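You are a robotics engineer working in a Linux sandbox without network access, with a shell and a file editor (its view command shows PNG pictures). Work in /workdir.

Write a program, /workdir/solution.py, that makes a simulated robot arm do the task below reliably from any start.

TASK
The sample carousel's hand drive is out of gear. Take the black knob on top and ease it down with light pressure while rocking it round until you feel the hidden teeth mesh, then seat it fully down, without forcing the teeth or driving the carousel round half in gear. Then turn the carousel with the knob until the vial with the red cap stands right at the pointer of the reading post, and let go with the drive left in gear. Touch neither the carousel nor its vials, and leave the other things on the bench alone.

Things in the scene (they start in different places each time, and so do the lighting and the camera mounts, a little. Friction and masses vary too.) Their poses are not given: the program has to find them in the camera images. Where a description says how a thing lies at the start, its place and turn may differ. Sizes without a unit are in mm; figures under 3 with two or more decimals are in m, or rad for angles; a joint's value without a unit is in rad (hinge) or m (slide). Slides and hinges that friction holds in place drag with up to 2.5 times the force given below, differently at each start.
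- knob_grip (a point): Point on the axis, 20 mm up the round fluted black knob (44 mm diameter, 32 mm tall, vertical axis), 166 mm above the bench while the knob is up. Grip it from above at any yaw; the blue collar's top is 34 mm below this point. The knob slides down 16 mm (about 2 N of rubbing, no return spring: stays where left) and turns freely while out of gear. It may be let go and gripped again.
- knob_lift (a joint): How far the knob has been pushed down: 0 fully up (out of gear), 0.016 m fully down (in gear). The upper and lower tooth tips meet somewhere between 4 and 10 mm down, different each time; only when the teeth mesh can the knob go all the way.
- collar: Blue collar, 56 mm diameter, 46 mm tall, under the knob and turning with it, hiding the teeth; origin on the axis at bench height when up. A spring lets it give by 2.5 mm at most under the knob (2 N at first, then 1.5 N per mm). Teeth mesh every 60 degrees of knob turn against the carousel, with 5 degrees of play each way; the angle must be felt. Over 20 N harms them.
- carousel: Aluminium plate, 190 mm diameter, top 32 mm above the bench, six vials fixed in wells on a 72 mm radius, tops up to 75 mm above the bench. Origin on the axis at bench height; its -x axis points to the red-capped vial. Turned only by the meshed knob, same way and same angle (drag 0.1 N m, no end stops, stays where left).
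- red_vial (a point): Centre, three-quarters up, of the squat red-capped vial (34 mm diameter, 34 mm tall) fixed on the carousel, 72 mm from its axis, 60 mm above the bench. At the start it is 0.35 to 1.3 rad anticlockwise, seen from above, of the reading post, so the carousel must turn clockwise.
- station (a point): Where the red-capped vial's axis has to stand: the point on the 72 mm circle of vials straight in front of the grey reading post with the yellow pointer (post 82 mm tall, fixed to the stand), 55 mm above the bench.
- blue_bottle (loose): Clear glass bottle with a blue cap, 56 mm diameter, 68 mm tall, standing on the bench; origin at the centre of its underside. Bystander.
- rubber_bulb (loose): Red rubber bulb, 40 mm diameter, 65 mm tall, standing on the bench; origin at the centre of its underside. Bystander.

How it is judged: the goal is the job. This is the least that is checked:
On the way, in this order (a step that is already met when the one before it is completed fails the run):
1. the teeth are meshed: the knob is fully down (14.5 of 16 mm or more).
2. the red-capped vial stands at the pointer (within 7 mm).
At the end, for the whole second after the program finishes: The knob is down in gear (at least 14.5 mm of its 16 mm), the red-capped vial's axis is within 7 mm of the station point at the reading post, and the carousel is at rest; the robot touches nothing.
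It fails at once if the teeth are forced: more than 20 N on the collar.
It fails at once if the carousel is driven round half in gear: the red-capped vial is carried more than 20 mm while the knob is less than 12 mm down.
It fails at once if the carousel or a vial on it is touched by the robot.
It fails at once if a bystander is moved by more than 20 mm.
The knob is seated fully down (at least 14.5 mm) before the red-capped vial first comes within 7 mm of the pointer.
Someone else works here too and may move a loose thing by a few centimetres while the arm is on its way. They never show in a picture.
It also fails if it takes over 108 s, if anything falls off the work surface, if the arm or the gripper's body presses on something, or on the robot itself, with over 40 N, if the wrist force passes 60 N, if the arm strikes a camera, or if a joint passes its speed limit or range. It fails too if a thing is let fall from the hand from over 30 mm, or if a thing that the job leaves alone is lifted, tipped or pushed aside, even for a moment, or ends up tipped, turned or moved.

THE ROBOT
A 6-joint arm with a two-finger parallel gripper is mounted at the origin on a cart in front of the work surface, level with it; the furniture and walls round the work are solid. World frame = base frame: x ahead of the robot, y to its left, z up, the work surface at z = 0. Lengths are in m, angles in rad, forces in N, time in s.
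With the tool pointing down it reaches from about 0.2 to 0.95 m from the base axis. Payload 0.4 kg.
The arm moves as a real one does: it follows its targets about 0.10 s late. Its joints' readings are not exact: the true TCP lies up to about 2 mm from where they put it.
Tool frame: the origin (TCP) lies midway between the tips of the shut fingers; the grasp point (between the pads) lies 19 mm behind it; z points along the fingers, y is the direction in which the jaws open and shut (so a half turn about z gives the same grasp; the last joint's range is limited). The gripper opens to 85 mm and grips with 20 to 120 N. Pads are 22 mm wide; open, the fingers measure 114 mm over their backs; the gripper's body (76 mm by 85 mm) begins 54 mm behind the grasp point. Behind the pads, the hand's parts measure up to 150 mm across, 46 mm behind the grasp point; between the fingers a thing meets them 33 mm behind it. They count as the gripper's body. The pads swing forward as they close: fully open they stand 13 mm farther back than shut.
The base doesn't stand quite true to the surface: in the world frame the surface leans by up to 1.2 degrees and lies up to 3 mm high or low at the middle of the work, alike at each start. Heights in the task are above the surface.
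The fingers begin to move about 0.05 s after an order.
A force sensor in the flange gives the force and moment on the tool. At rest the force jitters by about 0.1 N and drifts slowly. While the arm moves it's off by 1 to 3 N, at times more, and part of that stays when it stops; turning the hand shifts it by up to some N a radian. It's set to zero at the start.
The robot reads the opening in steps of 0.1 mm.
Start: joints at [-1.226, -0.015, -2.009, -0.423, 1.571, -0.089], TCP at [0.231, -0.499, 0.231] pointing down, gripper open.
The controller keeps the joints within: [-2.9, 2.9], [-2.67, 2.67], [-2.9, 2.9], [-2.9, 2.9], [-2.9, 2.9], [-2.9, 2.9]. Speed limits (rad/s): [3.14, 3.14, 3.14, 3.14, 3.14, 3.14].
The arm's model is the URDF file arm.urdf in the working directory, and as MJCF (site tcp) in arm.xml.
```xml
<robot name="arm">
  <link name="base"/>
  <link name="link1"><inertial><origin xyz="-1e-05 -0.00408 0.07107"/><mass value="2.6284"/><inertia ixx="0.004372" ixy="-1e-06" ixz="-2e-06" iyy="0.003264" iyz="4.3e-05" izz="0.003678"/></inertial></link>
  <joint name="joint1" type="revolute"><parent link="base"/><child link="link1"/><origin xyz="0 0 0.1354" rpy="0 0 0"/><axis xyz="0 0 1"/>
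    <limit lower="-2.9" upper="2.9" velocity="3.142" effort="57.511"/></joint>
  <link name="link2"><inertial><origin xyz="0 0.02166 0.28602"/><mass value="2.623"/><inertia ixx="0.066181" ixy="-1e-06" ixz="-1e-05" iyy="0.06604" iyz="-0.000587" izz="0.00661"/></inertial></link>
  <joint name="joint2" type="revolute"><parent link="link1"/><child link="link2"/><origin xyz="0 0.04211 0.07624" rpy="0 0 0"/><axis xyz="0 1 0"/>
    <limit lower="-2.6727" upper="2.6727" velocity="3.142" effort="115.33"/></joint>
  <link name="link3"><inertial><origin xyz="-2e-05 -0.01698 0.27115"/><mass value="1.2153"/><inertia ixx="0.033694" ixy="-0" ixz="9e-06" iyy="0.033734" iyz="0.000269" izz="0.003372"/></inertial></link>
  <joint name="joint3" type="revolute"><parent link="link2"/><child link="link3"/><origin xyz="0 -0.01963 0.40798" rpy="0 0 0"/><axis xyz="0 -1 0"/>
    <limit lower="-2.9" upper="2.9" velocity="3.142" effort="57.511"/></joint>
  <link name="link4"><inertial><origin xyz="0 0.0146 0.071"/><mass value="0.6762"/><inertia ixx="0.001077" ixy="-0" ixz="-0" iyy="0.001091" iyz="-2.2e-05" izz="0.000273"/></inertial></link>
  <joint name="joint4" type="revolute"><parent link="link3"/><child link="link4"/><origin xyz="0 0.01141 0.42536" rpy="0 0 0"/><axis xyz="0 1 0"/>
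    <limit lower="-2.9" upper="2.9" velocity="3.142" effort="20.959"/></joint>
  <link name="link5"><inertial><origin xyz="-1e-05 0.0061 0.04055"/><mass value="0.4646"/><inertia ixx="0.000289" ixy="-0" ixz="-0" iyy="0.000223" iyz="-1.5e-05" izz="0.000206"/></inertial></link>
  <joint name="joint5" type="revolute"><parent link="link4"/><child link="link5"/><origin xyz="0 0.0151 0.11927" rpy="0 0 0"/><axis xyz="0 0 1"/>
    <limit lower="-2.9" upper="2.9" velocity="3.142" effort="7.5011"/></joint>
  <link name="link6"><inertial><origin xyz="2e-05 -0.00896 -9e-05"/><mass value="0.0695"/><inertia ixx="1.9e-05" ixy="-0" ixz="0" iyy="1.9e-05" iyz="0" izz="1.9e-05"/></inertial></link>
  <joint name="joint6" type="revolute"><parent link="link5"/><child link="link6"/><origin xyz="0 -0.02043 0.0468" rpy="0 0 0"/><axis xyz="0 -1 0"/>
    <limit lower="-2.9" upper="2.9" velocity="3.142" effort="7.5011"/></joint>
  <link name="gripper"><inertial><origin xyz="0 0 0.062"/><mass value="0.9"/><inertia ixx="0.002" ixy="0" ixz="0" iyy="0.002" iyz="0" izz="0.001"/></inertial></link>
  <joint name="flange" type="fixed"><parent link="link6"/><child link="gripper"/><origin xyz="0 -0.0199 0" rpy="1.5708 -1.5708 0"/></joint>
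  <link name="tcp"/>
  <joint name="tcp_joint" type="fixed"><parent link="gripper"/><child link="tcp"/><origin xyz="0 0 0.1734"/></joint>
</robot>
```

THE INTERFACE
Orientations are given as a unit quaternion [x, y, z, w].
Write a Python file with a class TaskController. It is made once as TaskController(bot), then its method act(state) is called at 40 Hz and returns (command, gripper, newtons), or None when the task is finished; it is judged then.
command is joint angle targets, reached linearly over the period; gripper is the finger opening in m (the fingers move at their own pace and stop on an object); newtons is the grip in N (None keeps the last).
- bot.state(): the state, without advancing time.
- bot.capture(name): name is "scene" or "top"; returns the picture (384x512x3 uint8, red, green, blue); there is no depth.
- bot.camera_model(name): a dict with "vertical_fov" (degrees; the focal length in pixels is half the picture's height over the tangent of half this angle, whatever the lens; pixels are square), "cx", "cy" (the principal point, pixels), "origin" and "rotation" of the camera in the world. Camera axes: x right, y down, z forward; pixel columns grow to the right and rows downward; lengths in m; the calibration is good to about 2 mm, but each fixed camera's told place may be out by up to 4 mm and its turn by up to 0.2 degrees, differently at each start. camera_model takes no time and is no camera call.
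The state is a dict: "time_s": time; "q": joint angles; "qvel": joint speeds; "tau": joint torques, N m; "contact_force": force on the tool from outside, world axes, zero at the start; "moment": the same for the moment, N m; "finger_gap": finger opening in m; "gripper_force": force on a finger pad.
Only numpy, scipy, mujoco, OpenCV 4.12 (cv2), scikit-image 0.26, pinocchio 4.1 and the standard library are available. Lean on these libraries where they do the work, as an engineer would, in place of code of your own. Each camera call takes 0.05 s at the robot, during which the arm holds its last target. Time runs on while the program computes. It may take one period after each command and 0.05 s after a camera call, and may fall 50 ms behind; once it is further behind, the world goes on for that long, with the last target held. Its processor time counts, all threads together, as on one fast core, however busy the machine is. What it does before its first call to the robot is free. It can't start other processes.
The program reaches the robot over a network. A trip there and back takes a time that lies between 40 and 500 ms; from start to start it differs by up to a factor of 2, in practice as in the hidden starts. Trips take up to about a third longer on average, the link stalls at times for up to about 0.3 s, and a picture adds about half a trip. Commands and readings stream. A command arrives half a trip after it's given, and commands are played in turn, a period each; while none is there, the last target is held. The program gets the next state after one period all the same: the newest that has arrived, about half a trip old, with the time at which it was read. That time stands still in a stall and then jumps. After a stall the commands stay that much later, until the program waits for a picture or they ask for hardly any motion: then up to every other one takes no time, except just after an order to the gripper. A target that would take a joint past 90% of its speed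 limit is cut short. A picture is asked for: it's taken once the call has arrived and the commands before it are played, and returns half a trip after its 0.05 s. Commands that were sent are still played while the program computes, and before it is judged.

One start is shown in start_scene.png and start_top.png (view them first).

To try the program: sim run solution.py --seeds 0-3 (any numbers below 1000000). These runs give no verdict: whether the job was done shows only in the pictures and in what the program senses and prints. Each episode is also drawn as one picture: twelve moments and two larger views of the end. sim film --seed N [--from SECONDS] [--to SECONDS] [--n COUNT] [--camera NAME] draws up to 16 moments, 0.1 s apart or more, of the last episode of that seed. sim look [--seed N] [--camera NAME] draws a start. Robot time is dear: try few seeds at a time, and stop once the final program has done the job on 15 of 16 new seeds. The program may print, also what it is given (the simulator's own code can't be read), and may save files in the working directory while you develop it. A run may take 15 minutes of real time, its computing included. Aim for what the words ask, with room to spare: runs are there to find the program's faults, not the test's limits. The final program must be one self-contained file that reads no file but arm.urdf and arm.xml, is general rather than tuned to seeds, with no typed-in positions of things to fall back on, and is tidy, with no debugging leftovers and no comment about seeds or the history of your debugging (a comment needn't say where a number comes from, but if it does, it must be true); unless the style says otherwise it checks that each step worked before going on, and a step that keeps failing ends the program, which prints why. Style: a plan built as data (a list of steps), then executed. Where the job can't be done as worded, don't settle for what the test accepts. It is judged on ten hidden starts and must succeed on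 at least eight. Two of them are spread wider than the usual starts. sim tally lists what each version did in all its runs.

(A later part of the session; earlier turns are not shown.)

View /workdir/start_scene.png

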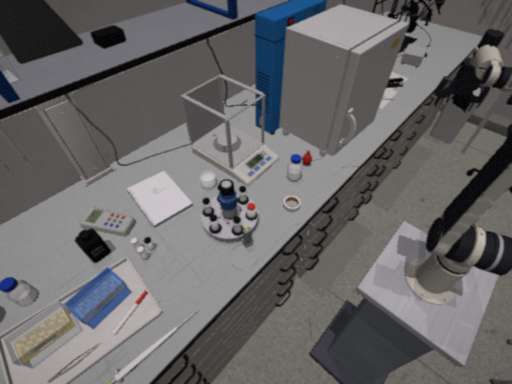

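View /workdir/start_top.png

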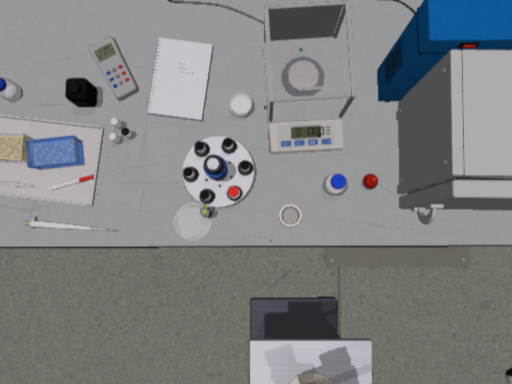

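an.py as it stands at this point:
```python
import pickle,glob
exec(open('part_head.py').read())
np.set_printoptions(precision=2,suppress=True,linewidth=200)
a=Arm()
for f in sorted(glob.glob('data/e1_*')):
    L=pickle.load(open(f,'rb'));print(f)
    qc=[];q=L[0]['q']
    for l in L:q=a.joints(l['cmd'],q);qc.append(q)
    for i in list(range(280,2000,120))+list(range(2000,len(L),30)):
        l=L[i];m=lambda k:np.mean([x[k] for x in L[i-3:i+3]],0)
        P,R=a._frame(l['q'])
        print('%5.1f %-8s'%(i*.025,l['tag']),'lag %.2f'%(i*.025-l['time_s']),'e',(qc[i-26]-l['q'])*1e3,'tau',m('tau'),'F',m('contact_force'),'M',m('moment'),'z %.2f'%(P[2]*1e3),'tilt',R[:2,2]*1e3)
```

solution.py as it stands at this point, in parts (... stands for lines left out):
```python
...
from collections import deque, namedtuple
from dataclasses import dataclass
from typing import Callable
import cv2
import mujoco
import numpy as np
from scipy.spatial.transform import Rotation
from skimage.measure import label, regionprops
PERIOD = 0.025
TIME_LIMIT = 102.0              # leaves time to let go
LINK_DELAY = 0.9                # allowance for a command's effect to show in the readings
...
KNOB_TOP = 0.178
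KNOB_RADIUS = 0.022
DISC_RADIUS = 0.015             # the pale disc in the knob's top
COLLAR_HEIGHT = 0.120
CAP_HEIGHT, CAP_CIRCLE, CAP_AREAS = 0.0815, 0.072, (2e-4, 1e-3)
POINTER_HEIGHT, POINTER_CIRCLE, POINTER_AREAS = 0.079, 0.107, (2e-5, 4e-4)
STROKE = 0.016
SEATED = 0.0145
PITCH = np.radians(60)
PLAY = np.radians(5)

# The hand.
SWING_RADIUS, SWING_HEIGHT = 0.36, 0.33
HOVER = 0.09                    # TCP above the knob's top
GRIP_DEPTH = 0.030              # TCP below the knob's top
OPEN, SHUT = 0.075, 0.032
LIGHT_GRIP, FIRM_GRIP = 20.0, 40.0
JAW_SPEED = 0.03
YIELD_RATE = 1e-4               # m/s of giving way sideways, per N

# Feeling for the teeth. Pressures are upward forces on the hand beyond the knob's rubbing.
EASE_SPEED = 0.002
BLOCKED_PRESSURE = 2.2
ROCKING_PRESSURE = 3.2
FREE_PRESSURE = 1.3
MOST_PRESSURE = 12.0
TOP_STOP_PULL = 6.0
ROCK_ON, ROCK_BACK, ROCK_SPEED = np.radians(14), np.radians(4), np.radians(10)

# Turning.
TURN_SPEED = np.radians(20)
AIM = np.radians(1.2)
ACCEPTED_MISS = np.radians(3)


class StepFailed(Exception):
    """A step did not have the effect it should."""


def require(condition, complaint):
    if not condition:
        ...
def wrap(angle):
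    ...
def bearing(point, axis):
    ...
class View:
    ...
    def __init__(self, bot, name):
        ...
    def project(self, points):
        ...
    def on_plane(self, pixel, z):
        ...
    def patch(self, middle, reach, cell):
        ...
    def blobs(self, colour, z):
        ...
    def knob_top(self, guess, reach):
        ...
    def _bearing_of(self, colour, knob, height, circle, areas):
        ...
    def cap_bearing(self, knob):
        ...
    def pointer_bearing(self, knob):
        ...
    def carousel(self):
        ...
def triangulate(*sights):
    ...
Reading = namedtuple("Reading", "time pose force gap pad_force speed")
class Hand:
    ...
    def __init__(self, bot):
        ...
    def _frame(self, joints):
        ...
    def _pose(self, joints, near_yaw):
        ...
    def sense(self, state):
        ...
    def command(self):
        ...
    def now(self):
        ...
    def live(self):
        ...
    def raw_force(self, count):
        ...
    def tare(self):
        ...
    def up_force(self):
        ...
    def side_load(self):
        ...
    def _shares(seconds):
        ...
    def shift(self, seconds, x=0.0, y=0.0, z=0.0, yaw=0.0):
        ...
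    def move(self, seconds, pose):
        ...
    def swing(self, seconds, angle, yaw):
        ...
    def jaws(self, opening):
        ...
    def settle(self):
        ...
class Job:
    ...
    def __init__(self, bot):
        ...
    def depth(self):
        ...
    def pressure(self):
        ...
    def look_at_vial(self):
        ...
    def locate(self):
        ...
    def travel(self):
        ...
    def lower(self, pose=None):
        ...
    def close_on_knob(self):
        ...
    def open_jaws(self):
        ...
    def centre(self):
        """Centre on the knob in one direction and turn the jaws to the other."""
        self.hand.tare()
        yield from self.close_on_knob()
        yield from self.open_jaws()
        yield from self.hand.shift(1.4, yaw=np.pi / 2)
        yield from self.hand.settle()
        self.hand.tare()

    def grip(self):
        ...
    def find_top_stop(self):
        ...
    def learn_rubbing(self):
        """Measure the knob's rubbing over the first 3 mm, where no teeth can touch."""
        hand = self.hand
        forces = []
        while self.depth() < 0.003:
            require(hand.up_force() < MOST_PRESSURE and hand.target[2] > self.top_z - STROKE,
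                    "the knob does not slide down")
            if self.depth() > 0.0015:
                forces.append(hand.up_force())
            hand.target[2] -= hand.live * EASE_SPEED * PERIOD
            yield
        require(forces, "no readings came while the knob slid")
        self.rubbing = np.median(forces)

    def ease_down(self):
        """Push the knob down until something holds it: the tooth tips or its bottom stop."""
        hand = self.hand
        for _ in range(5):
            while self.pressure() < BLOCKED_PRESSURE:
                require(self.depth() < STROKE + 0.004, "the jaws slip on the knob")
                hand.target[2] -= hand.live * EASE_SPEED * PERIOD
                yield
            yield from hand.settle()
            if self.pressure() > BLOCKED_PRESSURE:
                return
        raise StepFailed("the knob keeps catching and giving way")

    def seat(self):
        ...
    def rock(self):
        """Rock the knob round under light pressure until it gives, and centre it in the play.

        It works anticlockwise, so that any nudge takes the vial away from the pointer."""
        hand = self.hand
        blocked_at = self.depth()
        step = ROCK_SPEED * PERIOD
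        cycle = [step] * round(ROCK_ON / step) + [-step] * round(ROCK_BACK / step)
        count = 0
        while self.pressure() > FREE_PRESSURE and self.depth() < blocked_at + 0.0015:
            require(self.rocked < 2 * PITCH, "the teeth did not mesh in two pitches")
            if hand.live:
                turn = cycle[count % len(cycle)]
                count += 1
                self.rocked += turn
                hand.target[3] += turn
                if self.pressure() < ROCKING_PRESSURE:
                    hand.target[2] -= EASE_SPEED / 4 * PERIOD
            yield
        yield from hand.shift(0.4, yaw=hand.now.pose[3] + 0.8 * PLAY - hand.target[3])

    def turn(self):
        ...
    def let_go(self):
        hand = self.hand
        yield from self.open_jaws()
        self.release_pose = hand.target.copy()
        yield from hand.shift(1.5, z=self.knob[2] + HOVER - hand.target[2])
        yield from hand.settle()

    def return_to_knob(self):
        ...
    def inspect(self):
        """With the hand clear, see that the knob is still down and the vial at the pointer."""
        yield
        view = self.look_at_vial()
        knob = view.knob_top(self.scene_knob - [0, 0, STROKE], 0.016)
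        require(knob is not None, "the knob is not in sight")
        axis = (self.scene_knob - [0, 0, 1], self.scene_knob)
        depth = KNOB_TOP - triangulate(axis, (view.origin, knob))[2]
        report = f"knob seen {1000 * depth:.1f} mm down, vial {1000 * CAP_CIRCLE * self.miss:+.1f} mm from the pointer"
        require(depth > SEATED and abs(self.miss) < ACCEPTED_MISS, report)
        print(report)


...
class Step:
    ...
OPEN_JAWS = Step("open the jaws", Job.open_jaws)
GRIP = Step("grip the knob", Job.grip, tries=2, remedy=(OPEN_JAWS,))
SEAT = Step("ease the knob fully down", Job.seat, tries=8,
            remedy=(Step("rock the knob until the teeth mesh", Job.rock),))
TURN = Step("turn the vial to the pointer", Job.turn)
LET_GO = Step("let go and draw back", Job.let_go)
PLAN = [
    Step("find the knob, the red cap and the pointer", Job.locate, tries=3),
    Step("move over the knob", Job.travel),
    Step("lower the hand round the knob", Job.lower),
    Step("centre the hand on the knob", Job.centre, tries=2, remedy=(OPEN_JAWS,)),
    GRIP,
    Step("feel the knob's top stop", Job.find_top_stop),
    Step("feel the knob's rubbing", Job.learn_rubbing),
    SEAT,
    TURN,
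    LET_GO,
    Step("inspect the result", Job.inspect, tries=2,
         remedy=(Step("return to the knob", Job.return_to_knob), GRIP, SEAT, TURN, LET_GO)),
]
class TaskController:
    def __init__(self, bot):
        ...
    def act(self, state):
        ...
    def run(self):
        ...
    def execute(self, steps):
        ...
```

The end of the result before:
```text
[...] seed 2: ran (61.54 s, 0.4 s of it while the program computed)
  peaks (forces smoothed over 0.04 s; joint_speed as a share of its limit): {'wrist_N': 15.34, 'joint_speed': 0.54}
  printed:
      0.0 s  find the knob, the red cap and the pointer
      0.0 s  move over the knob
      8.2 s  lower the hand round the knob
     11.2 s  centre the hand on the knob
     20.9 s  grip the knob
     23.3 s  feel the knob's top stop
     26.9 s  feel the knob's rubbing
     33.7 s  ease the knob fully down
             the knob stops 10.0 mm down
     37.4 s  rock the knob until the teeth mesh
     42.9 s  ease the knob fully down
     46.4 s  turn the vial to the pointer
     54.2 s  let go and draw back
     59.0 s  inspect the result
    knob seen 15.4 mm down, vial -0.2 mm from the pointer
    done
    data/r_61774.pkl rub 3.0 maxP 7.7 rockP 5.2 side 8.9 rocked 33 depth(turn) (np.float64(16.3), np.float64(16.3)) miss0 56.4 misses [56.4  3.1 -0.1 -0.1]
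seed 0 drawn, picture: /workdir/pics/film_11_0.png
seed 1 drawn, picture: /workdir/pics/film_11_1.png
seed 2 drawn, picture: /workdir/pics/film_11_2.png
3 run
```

```bash
cd /workdir; python pl.py data/r_52378.pkl p0.png 10 52; python pl.py data/r_62127.pkl p1.png 10 54
```

View /workdir/p0.png

View /workdir/p1.png

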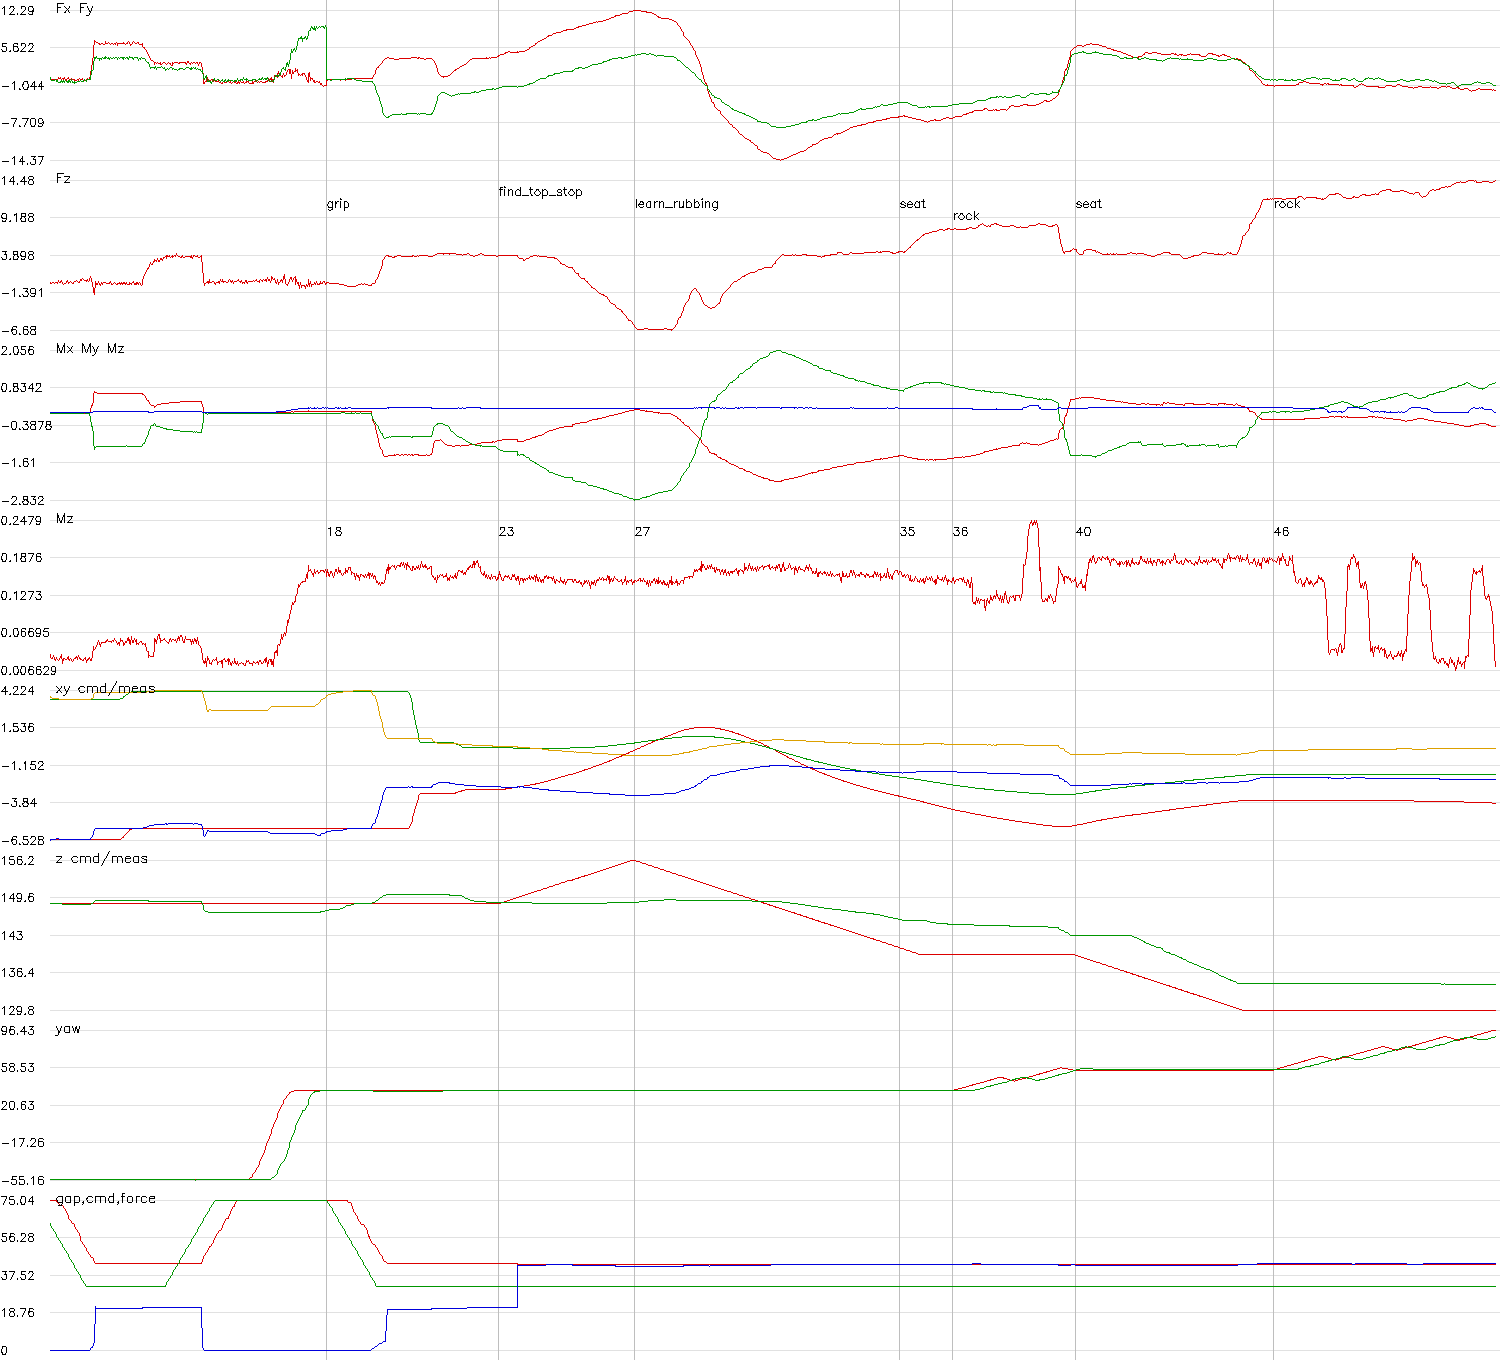

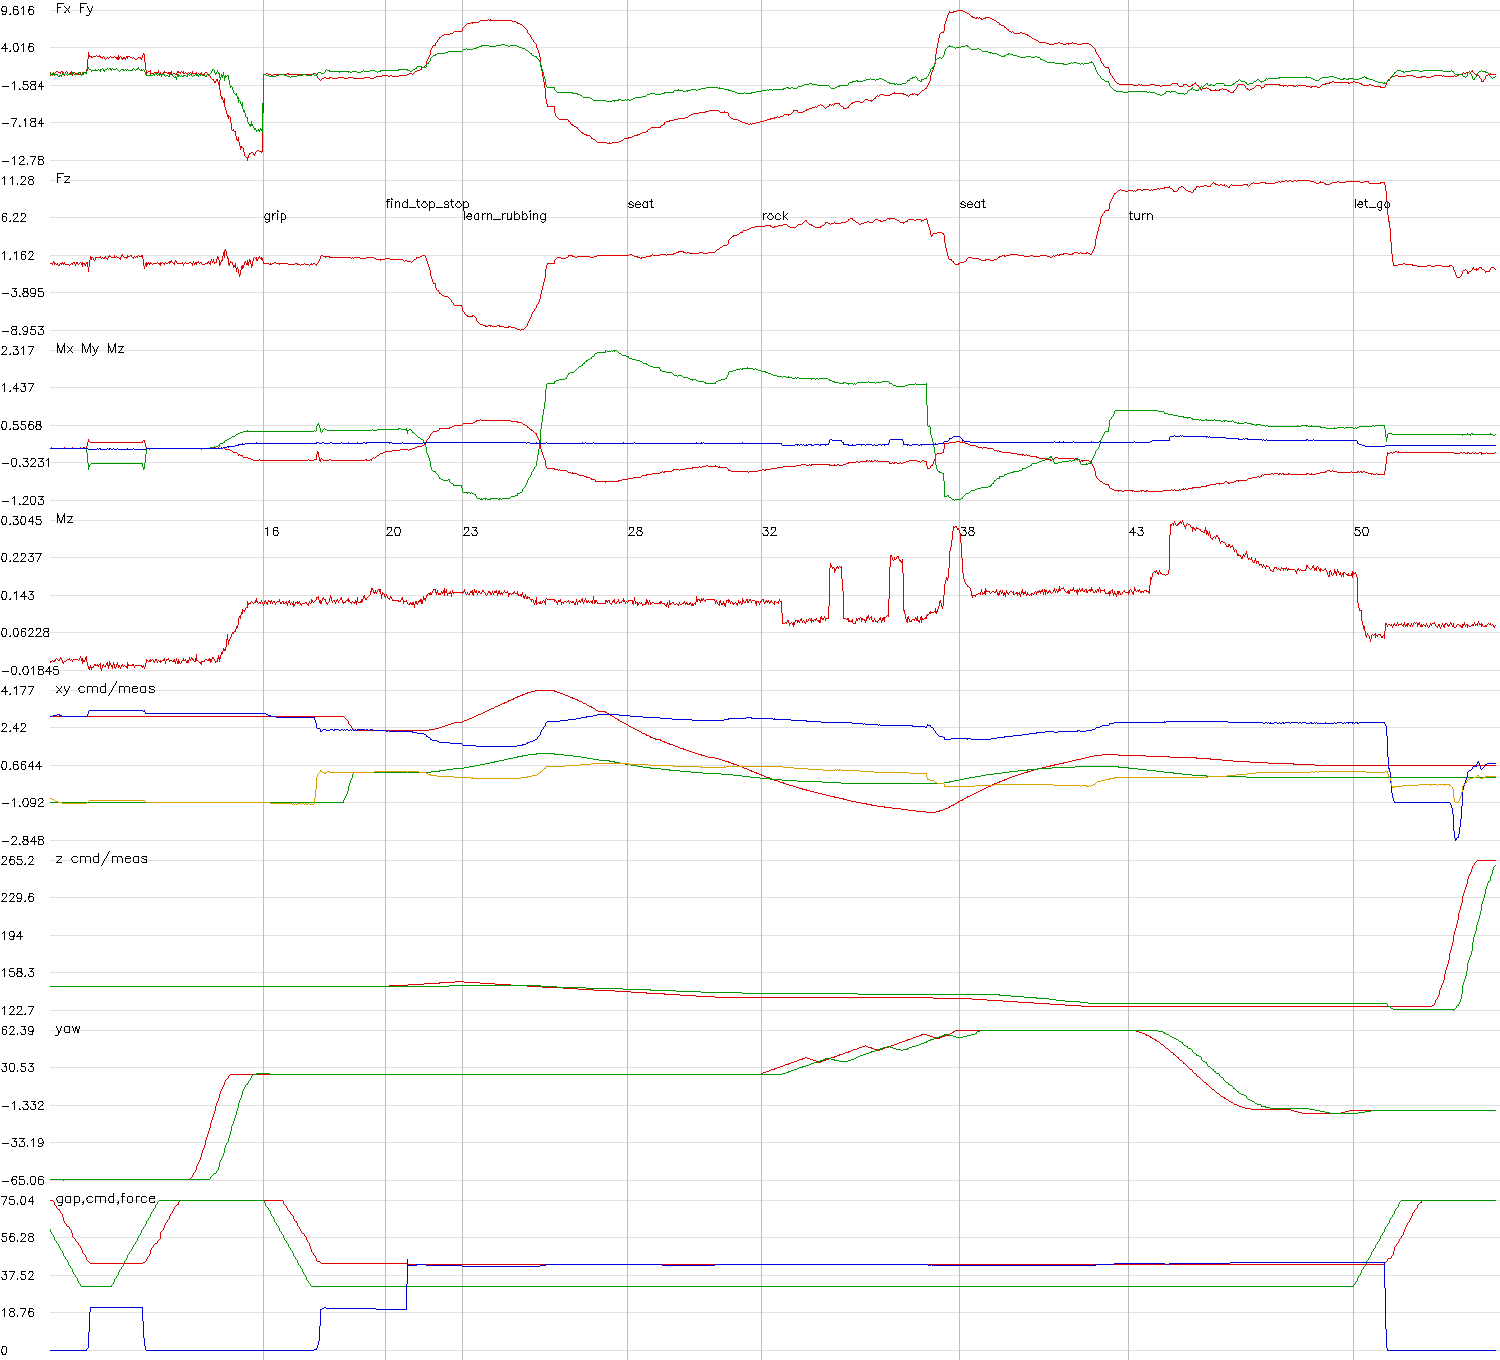

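```bash
cd /workdir; python - <<'E'
import re
h=open('s_head.py').read();r=open('s_rest.py').read()
def sub(s,a,b):
    assert s.count(a)==1,a
    return s.replace(a,b)
h=sub(h,"SEATED = 0.0145\n","SEATED = 0.0145\nDEEPEST_TIPS = 0.0133           # tips meeting late, the collar's give and the hand's flex\n")
h=sub(h,"TOP_STOP_PULL = 6.0","TOP_STOP_PULL = 9.0             # more than the most rubbing plus the sensor's error")
h=sub(h,"MOST_PRESSURE = 12.0","MOST_PRESSURE = 14.0")
h=sub(h,"ROCKING_PRESSURE = 3.2","ROCKING_PRESSURE = 3.0")
h=sub(h,"YIELD_RATE = 1e-4  ","YIELD_RATE = 1.5e-4")
r=sub(r,"""            if self.depth() > 0.0015:
""","""            self.top_z = max(self.top_z, hand.now.pose[2])
            if self.depth() > 0.0015:
""")
r=sub(r,"""                hand.target[2] -= hand.live * EASE_SPEED * PERIOD
                yield
            yield from hand.settle()""","""                speed = EASE_SPEED if self.depth() < SEATED else EASE_SPEED / 2
                hand.target[2] -= hand.live * speed * PERIOD
                yield
            yield from hand.settle()""")
r=sub(r,"""        step = ROCK_SPEED * PERIOD
""","""        step = ROCK_SPEED * PERIOD
""")
r=sub(r,"""        count = 0
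""","""        count = 0
        if blocked_at > DEEPEST_TIPS:
            # Already meshed: only a pinched flank can hold it here, so ease it within the play.
            for turn in (-PLAY / 2, PLAY, -PLAY / 2):
                yield from hand.shift(0.4, yaw=turn)
            yield from hand.settle()
            return
""")
r=sub(r,"""        yield from self.open_jaws()
        self.release_pose = hand.target.copy()
""","""        self.release_pose = hand.now.pose
        yield from self.open_jaws()
""")
r=sub(r,"require(depth > SEATED and abs","require(depth > STROKE - SEEN_DEPTH_ERROR and abs")
h=sub(h,"ACCEPTED_MISS = np.radians(3)\n","ACCEPTED_MISS = np.radians(3)\nSEEN_DEPTH_ERROR = 0.003        # the scene camera tells the knob's depth only roughly\n")
open('s_head.py','w').write(h);open('s_rest.py','w').write(r)
E
cat s_head.py s_vision.py s_rest.py > solution.py; cat solution.py devtail.py > dev.py; sim run dev.py --seeds 1,3,4,5
```

```text
seed 1: ran (47.19 s, 0.31 s of it while the program computed)
  peaks (forces smoothed over 0.04 s; joint_speed as a share of its limit): {'wrist_N': 28.32, 'joint_speed': 0.55}
  printed:
      0.0 s  find the knob, the red cap and the pointer
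      0.0 s  move over the knob
      8.1 s  lower the hand round the knob
     11.2 s  centre the hand on the knob
     19.8 s  grip the knob
     24.8 s  feel the knob's top stop
     31.0 s  feel the knob's rubbing
    stopped: could not feel the knob's rubbing: the knob does not slide down
seed 3: ran (54.35 s, 0.3 s of it while the program computed)
  peaks (forces smoothed over 0.04 s; joint_speed as a share of its limit): {'wrist_N': 16.44, 'joint_speed': 0.54}
  printed:
      0.0 s  find the knob, the red cap and the pointer
      0.0 s  move over the knob
      7.9 s  lower the hand round the knob
     11.1 s  centre the hand on the knob
     19.5 s  grip the knob
     23.1 s  feel the knob's top stop
     25.2 s  feel the knob's rubbing
     31.8 s  ease the knob fully down
             the knob stops 8.8 mm down
     34.8 s  rock the knob until the teeth mesh
     36.9 s  ease the knob fully down
     40.4 s  turn the vial to the pointer
     47.1 s  let go and draw back
     51.9 s  inspect the result
    knob seen 14.2 mm down, vial +1.8 mm from the pointer
    done
    data/r_59941.pkl rub 3.8 maxP 6.7 rockP 5.1 side 8.1 rocked 10 depth(turn) (np.float64(16.4), np.float64(16.5)) miss0 33.3 misses [33.3  3.2  0.6  1.4]
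seed 4: ran (60.84 s, 0.36 s of it while the program computed)
  peaks (forces smoothed over 0.04 s; joint_speed as a share of its limit): {'wrist_N': 17.39, 'joint_speed': 0.55}
  printed:
      0.0 s  find the knob, the red cap and the pointer
      0.0 s  move over the knob
      7.9 s  lower the hand round the knob
     11.0 s  centre the hand on the knob
     20.8 s  grip the knob
     24.5 s  feel the knob's top stop
     28.0 s  feel the knob's rubbing
     35.3 s  ease the knob fully down
             the knob stops 6.8 mm down
     37.0 s  rock the knob until the teeth mesh
     42.2 s  ease the knob fully down
     46.6 s  turn the vial to the pointer
     53.8 s  let go and draw back
     58.6 s  inspect the result
    knob seen 15.8 mm down, vial -0.2 mm from the pointer
    done
    data/r_52697.pkl rub 1.5 maxP 7.2 rockP 6.5 side 7.4 rocked 30 depth(turn) (np.float64(16.3), np.float64(16.4)) miss0 48.4 misses [48.4  2.2 -0.2 -0.2]
seed 5: ran (54.76 s, 0.38 s of it while the program computed)
  peaks (forces smoothed over 0.04 s; joint_speed as a share of its limit): {'wrist_N': 17.94, 'joint_speed': 0.55}
  printed:
      0.0 s  find the knob, the red cap and the pointer
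      0.0 s  move over the knob
      7.9 s  lower the hand round the knob
     11.0 s  centre the hand on the knob
     18.1 s  grip the knob
     21.8 s  feel the knob's top stop
     25.2 s  feel the knob's rubbing
     32.6 s  ease the knob fully down
             the knob stops 9.2 mm down
     36.0 s  rock the knob until the teeth mesh
     37.9 s  ease the knob fully down
     41.2 s  turn the vial to the pointer
     47.6 s  let go and draw back
     52.4 s  inspect the result
    knob seen 13.4 mm down, vial +0.5 mm from the pointer
    done
    data/r_58998.pkl rub 3.9 maxP 5.6 rockP 4.7 side 7.2 rocked 14 depth(turn) (np.float64(16.4), np.float64(16.5)) miss0 31.1 misses [31.1  3.9  0.1  0.4]
seed 1 drawn, picture: /workdir/pics/film_15_1.png
seed 3 drawn, picture: /workdir/pics/film_15_3.png
seed 4 drawn, picture: /workdir/pics/film_15_4.png
seed 5 drawn, picture: /workdir/pics/film_15_5.png
4 run
```

```bash
cd /workdir; python pl.py data/r_52378.pkl p0.png 16 52; python pl.py data/r_58998.pkl p1.png 16 48
```

View /workdir/p0.png

View /workdir/p1.png

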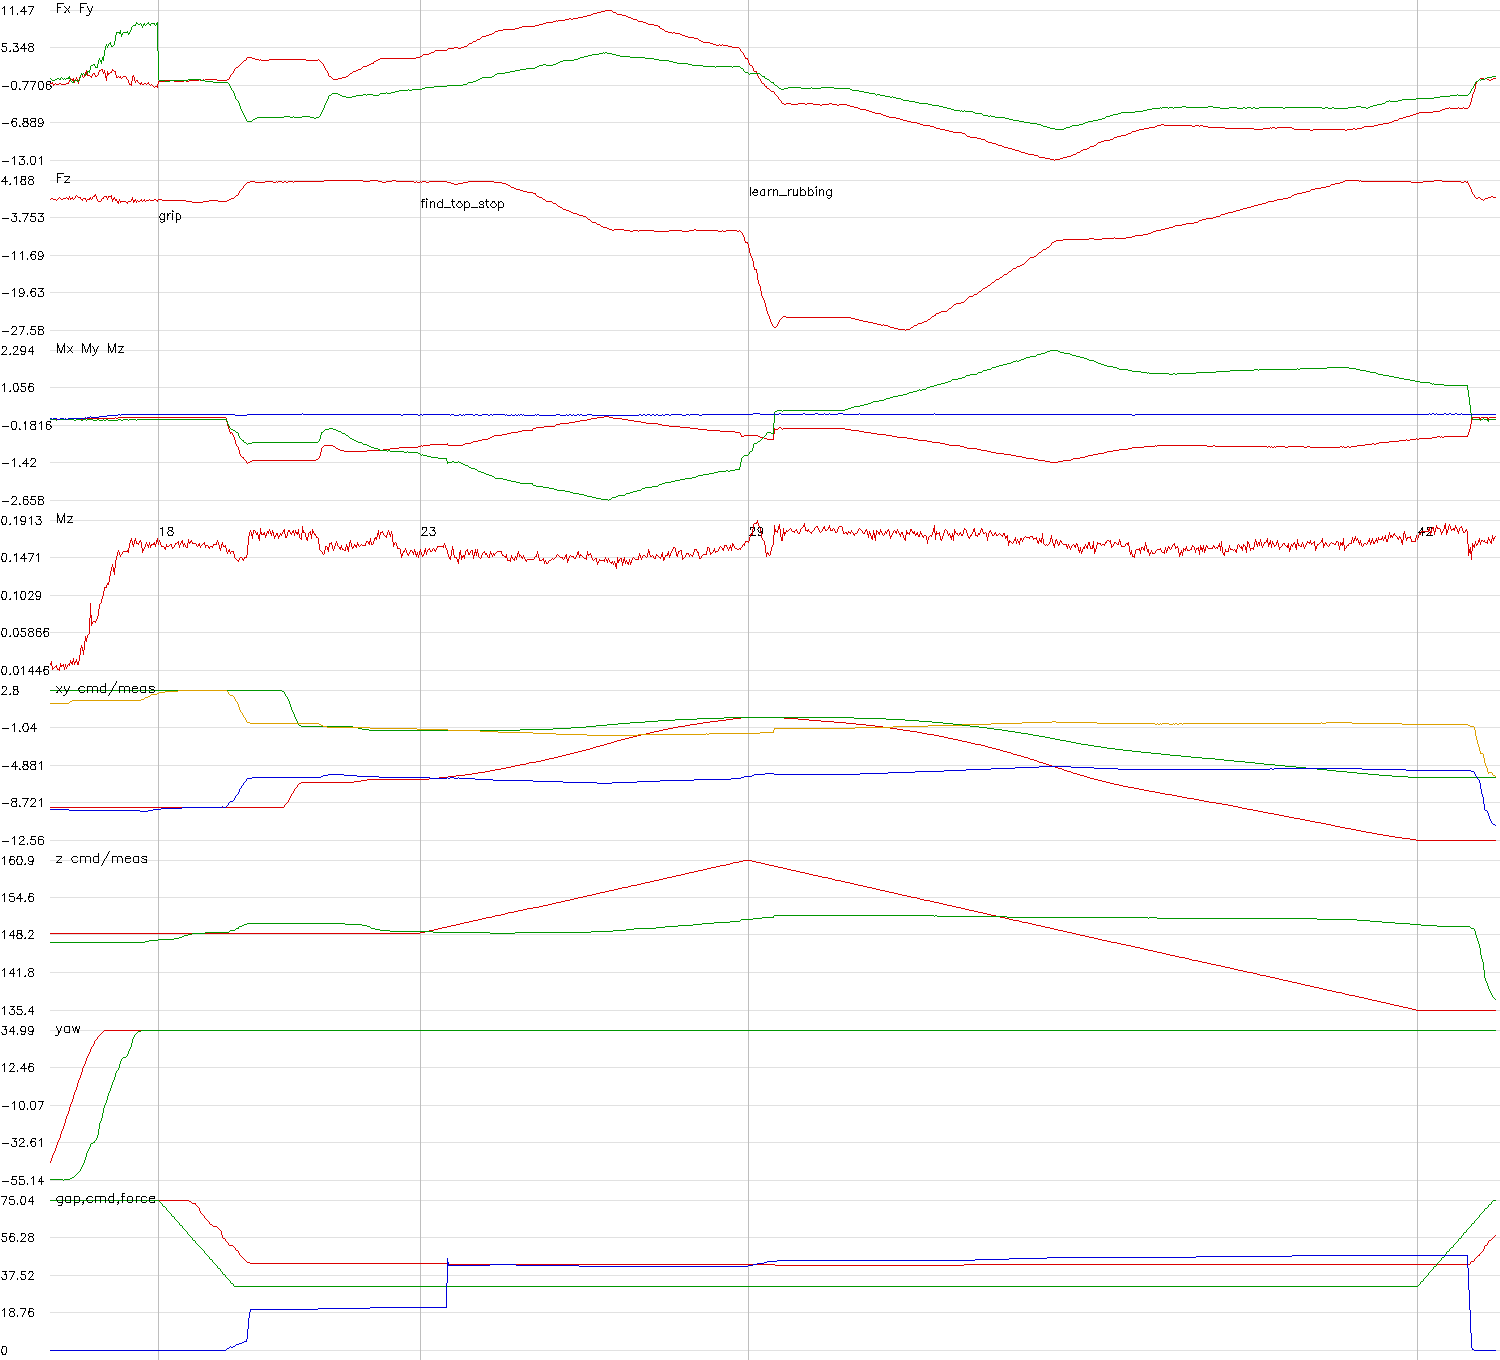

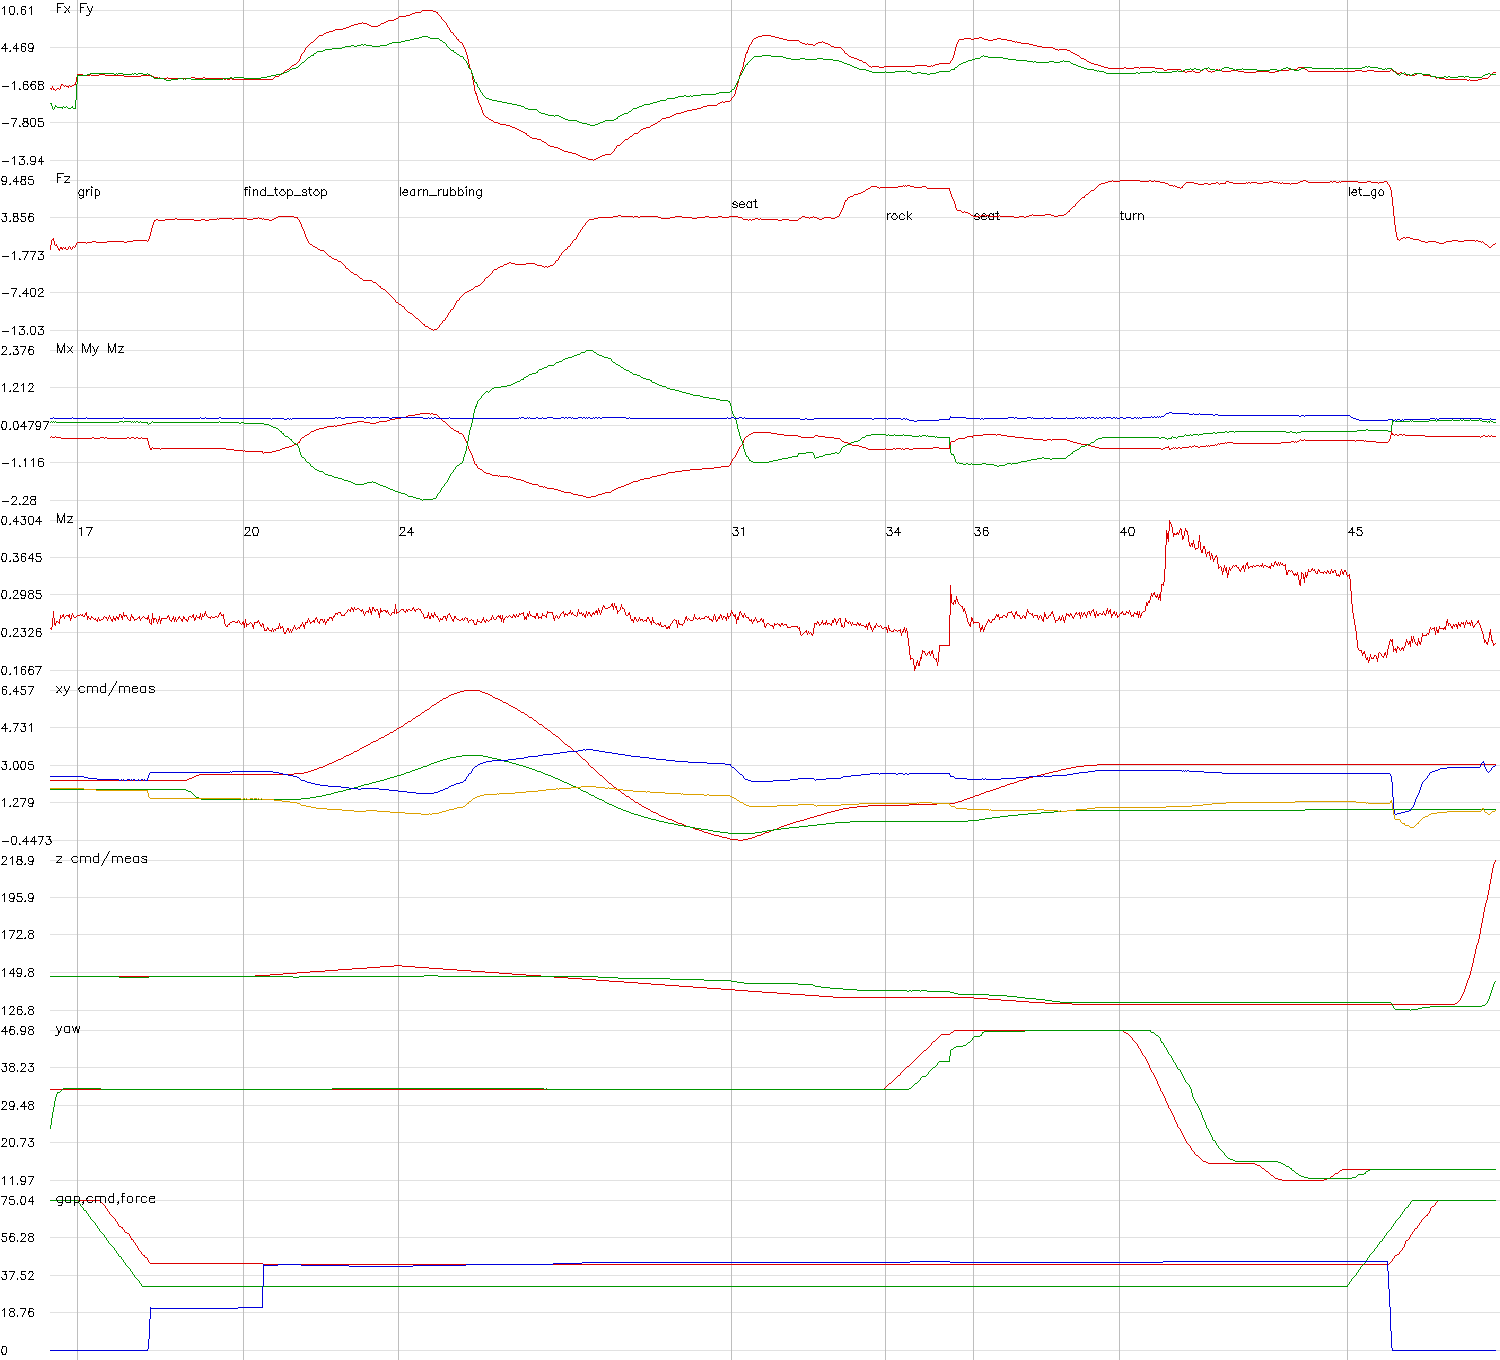

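```bash
cd /workdir; cat > an2.py <<'E'
import pickle,sys
exec(open('part_head.py').read())
a=Arm();f=sys.argv[1];t0,t1=float(sys.argv[3]),float(sys.argv[4])
L=pickle.load(open(f,'rb'));qc=[];q=L[0]['q']
for l in L:q=a.joints(l['cmd'],q);qc.append(q)
qc=np.array(qc);Q=np.array([l['q'] for l in L]);tau=np.array([l['tau'] for l in L]);V=np.array([l['qvel'] for l in L])
lag=min(range(10,40),key=lambda k:np.abs(qc[:300,0]-Q[k:300+k,0]).mean());print('lag',lag)
qc=np.roll(qc,lag,0);G=[]
for q in Q:
    a.data.qpos[:]=q;a.data.qvel[:]=0;mujoco.mj_forward(a.model,a.data);G.append(a.data.qfrc_bias.copy())
G=np.array(G);e=qc-Q;u=tau-G
s=slice(int(t0*40),int(t1*40))
Kp=np.array([650,1550,950,400,170,50.])
import itertools
P=[]
for j in (1,2,3):
    de,du=e[s,j][20:]-e[s,j][:-20],u[s,j][20:]-u[s,j][:-20];ok=abs(de)>3e-4;K=np.median(du[ok]/de[ok]);print(j+1,K)
    P+=[('j%d cmd, q (mrad)'%(j+1),1e3*(np.c_[qc[s,j],Q[s,j]]-Q[s,j][0])),('u, Kp e, I',np.c_[u[s,j],K*e[s,j],u[s,j]-K*e[s,j]])]
P+=[('F',np.array([l['contact_force'] for l in L[s]]))]
W,H=1500,190;ims=[];cols=[(0,0,220),(0,150,0),(220,0,0)]
for n,Y in P:
    im=np.full((H,W,3),255,np.uint8);lo,hi=Y.min(),Y.max();X=(50+np.arange(len(Y))/len(Y)*(W-55)).astype(int)
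    for v in np.linspace(lo,hi,5):
        y=int(H-10-(v-lo)/(hi-lo)*(H-20));cv2.line(im,(50,y),(W,y),(225,)*3);cv2.putText(im,'%.3g'%v,(0,y+4),0,.38,(0,0,0))
    for i in range(0,len(Y),80):cv2.line(im,(X[i],0),(X[i],H),(225,)*3);cv2.putText(im,'%.0f'%(t0+i/40),(X[i],H-2),0,.35,(0,0,0))
    for j in range(Y.shape[1]):cv2.polylines(im,[np.c_[X,H-10-(Y[:,j]-lo)/(hi-lo)*(H-20)].astype(np.int32)],False,cols[j])
    cv2.putText(im,n,(55,12),0,.45,(0,0,0));ims.append(im)
cv2.imwrite(sys.argv[2],np.vstack(ims))
E
python an2.py data/r_52378.pkl p0.png 10 43; python an2.py data/r_58998.pkl p1.png 16 46
```

View /workdir/p0.png

View /workdir/p1.png

```text
lag 27
2 1510.7424282980714
3 714.5004253944314
4 343.44031948786085
lag 24
2 1533.9502306362635
3 722.6588151291754
4 347.78047622336237
```

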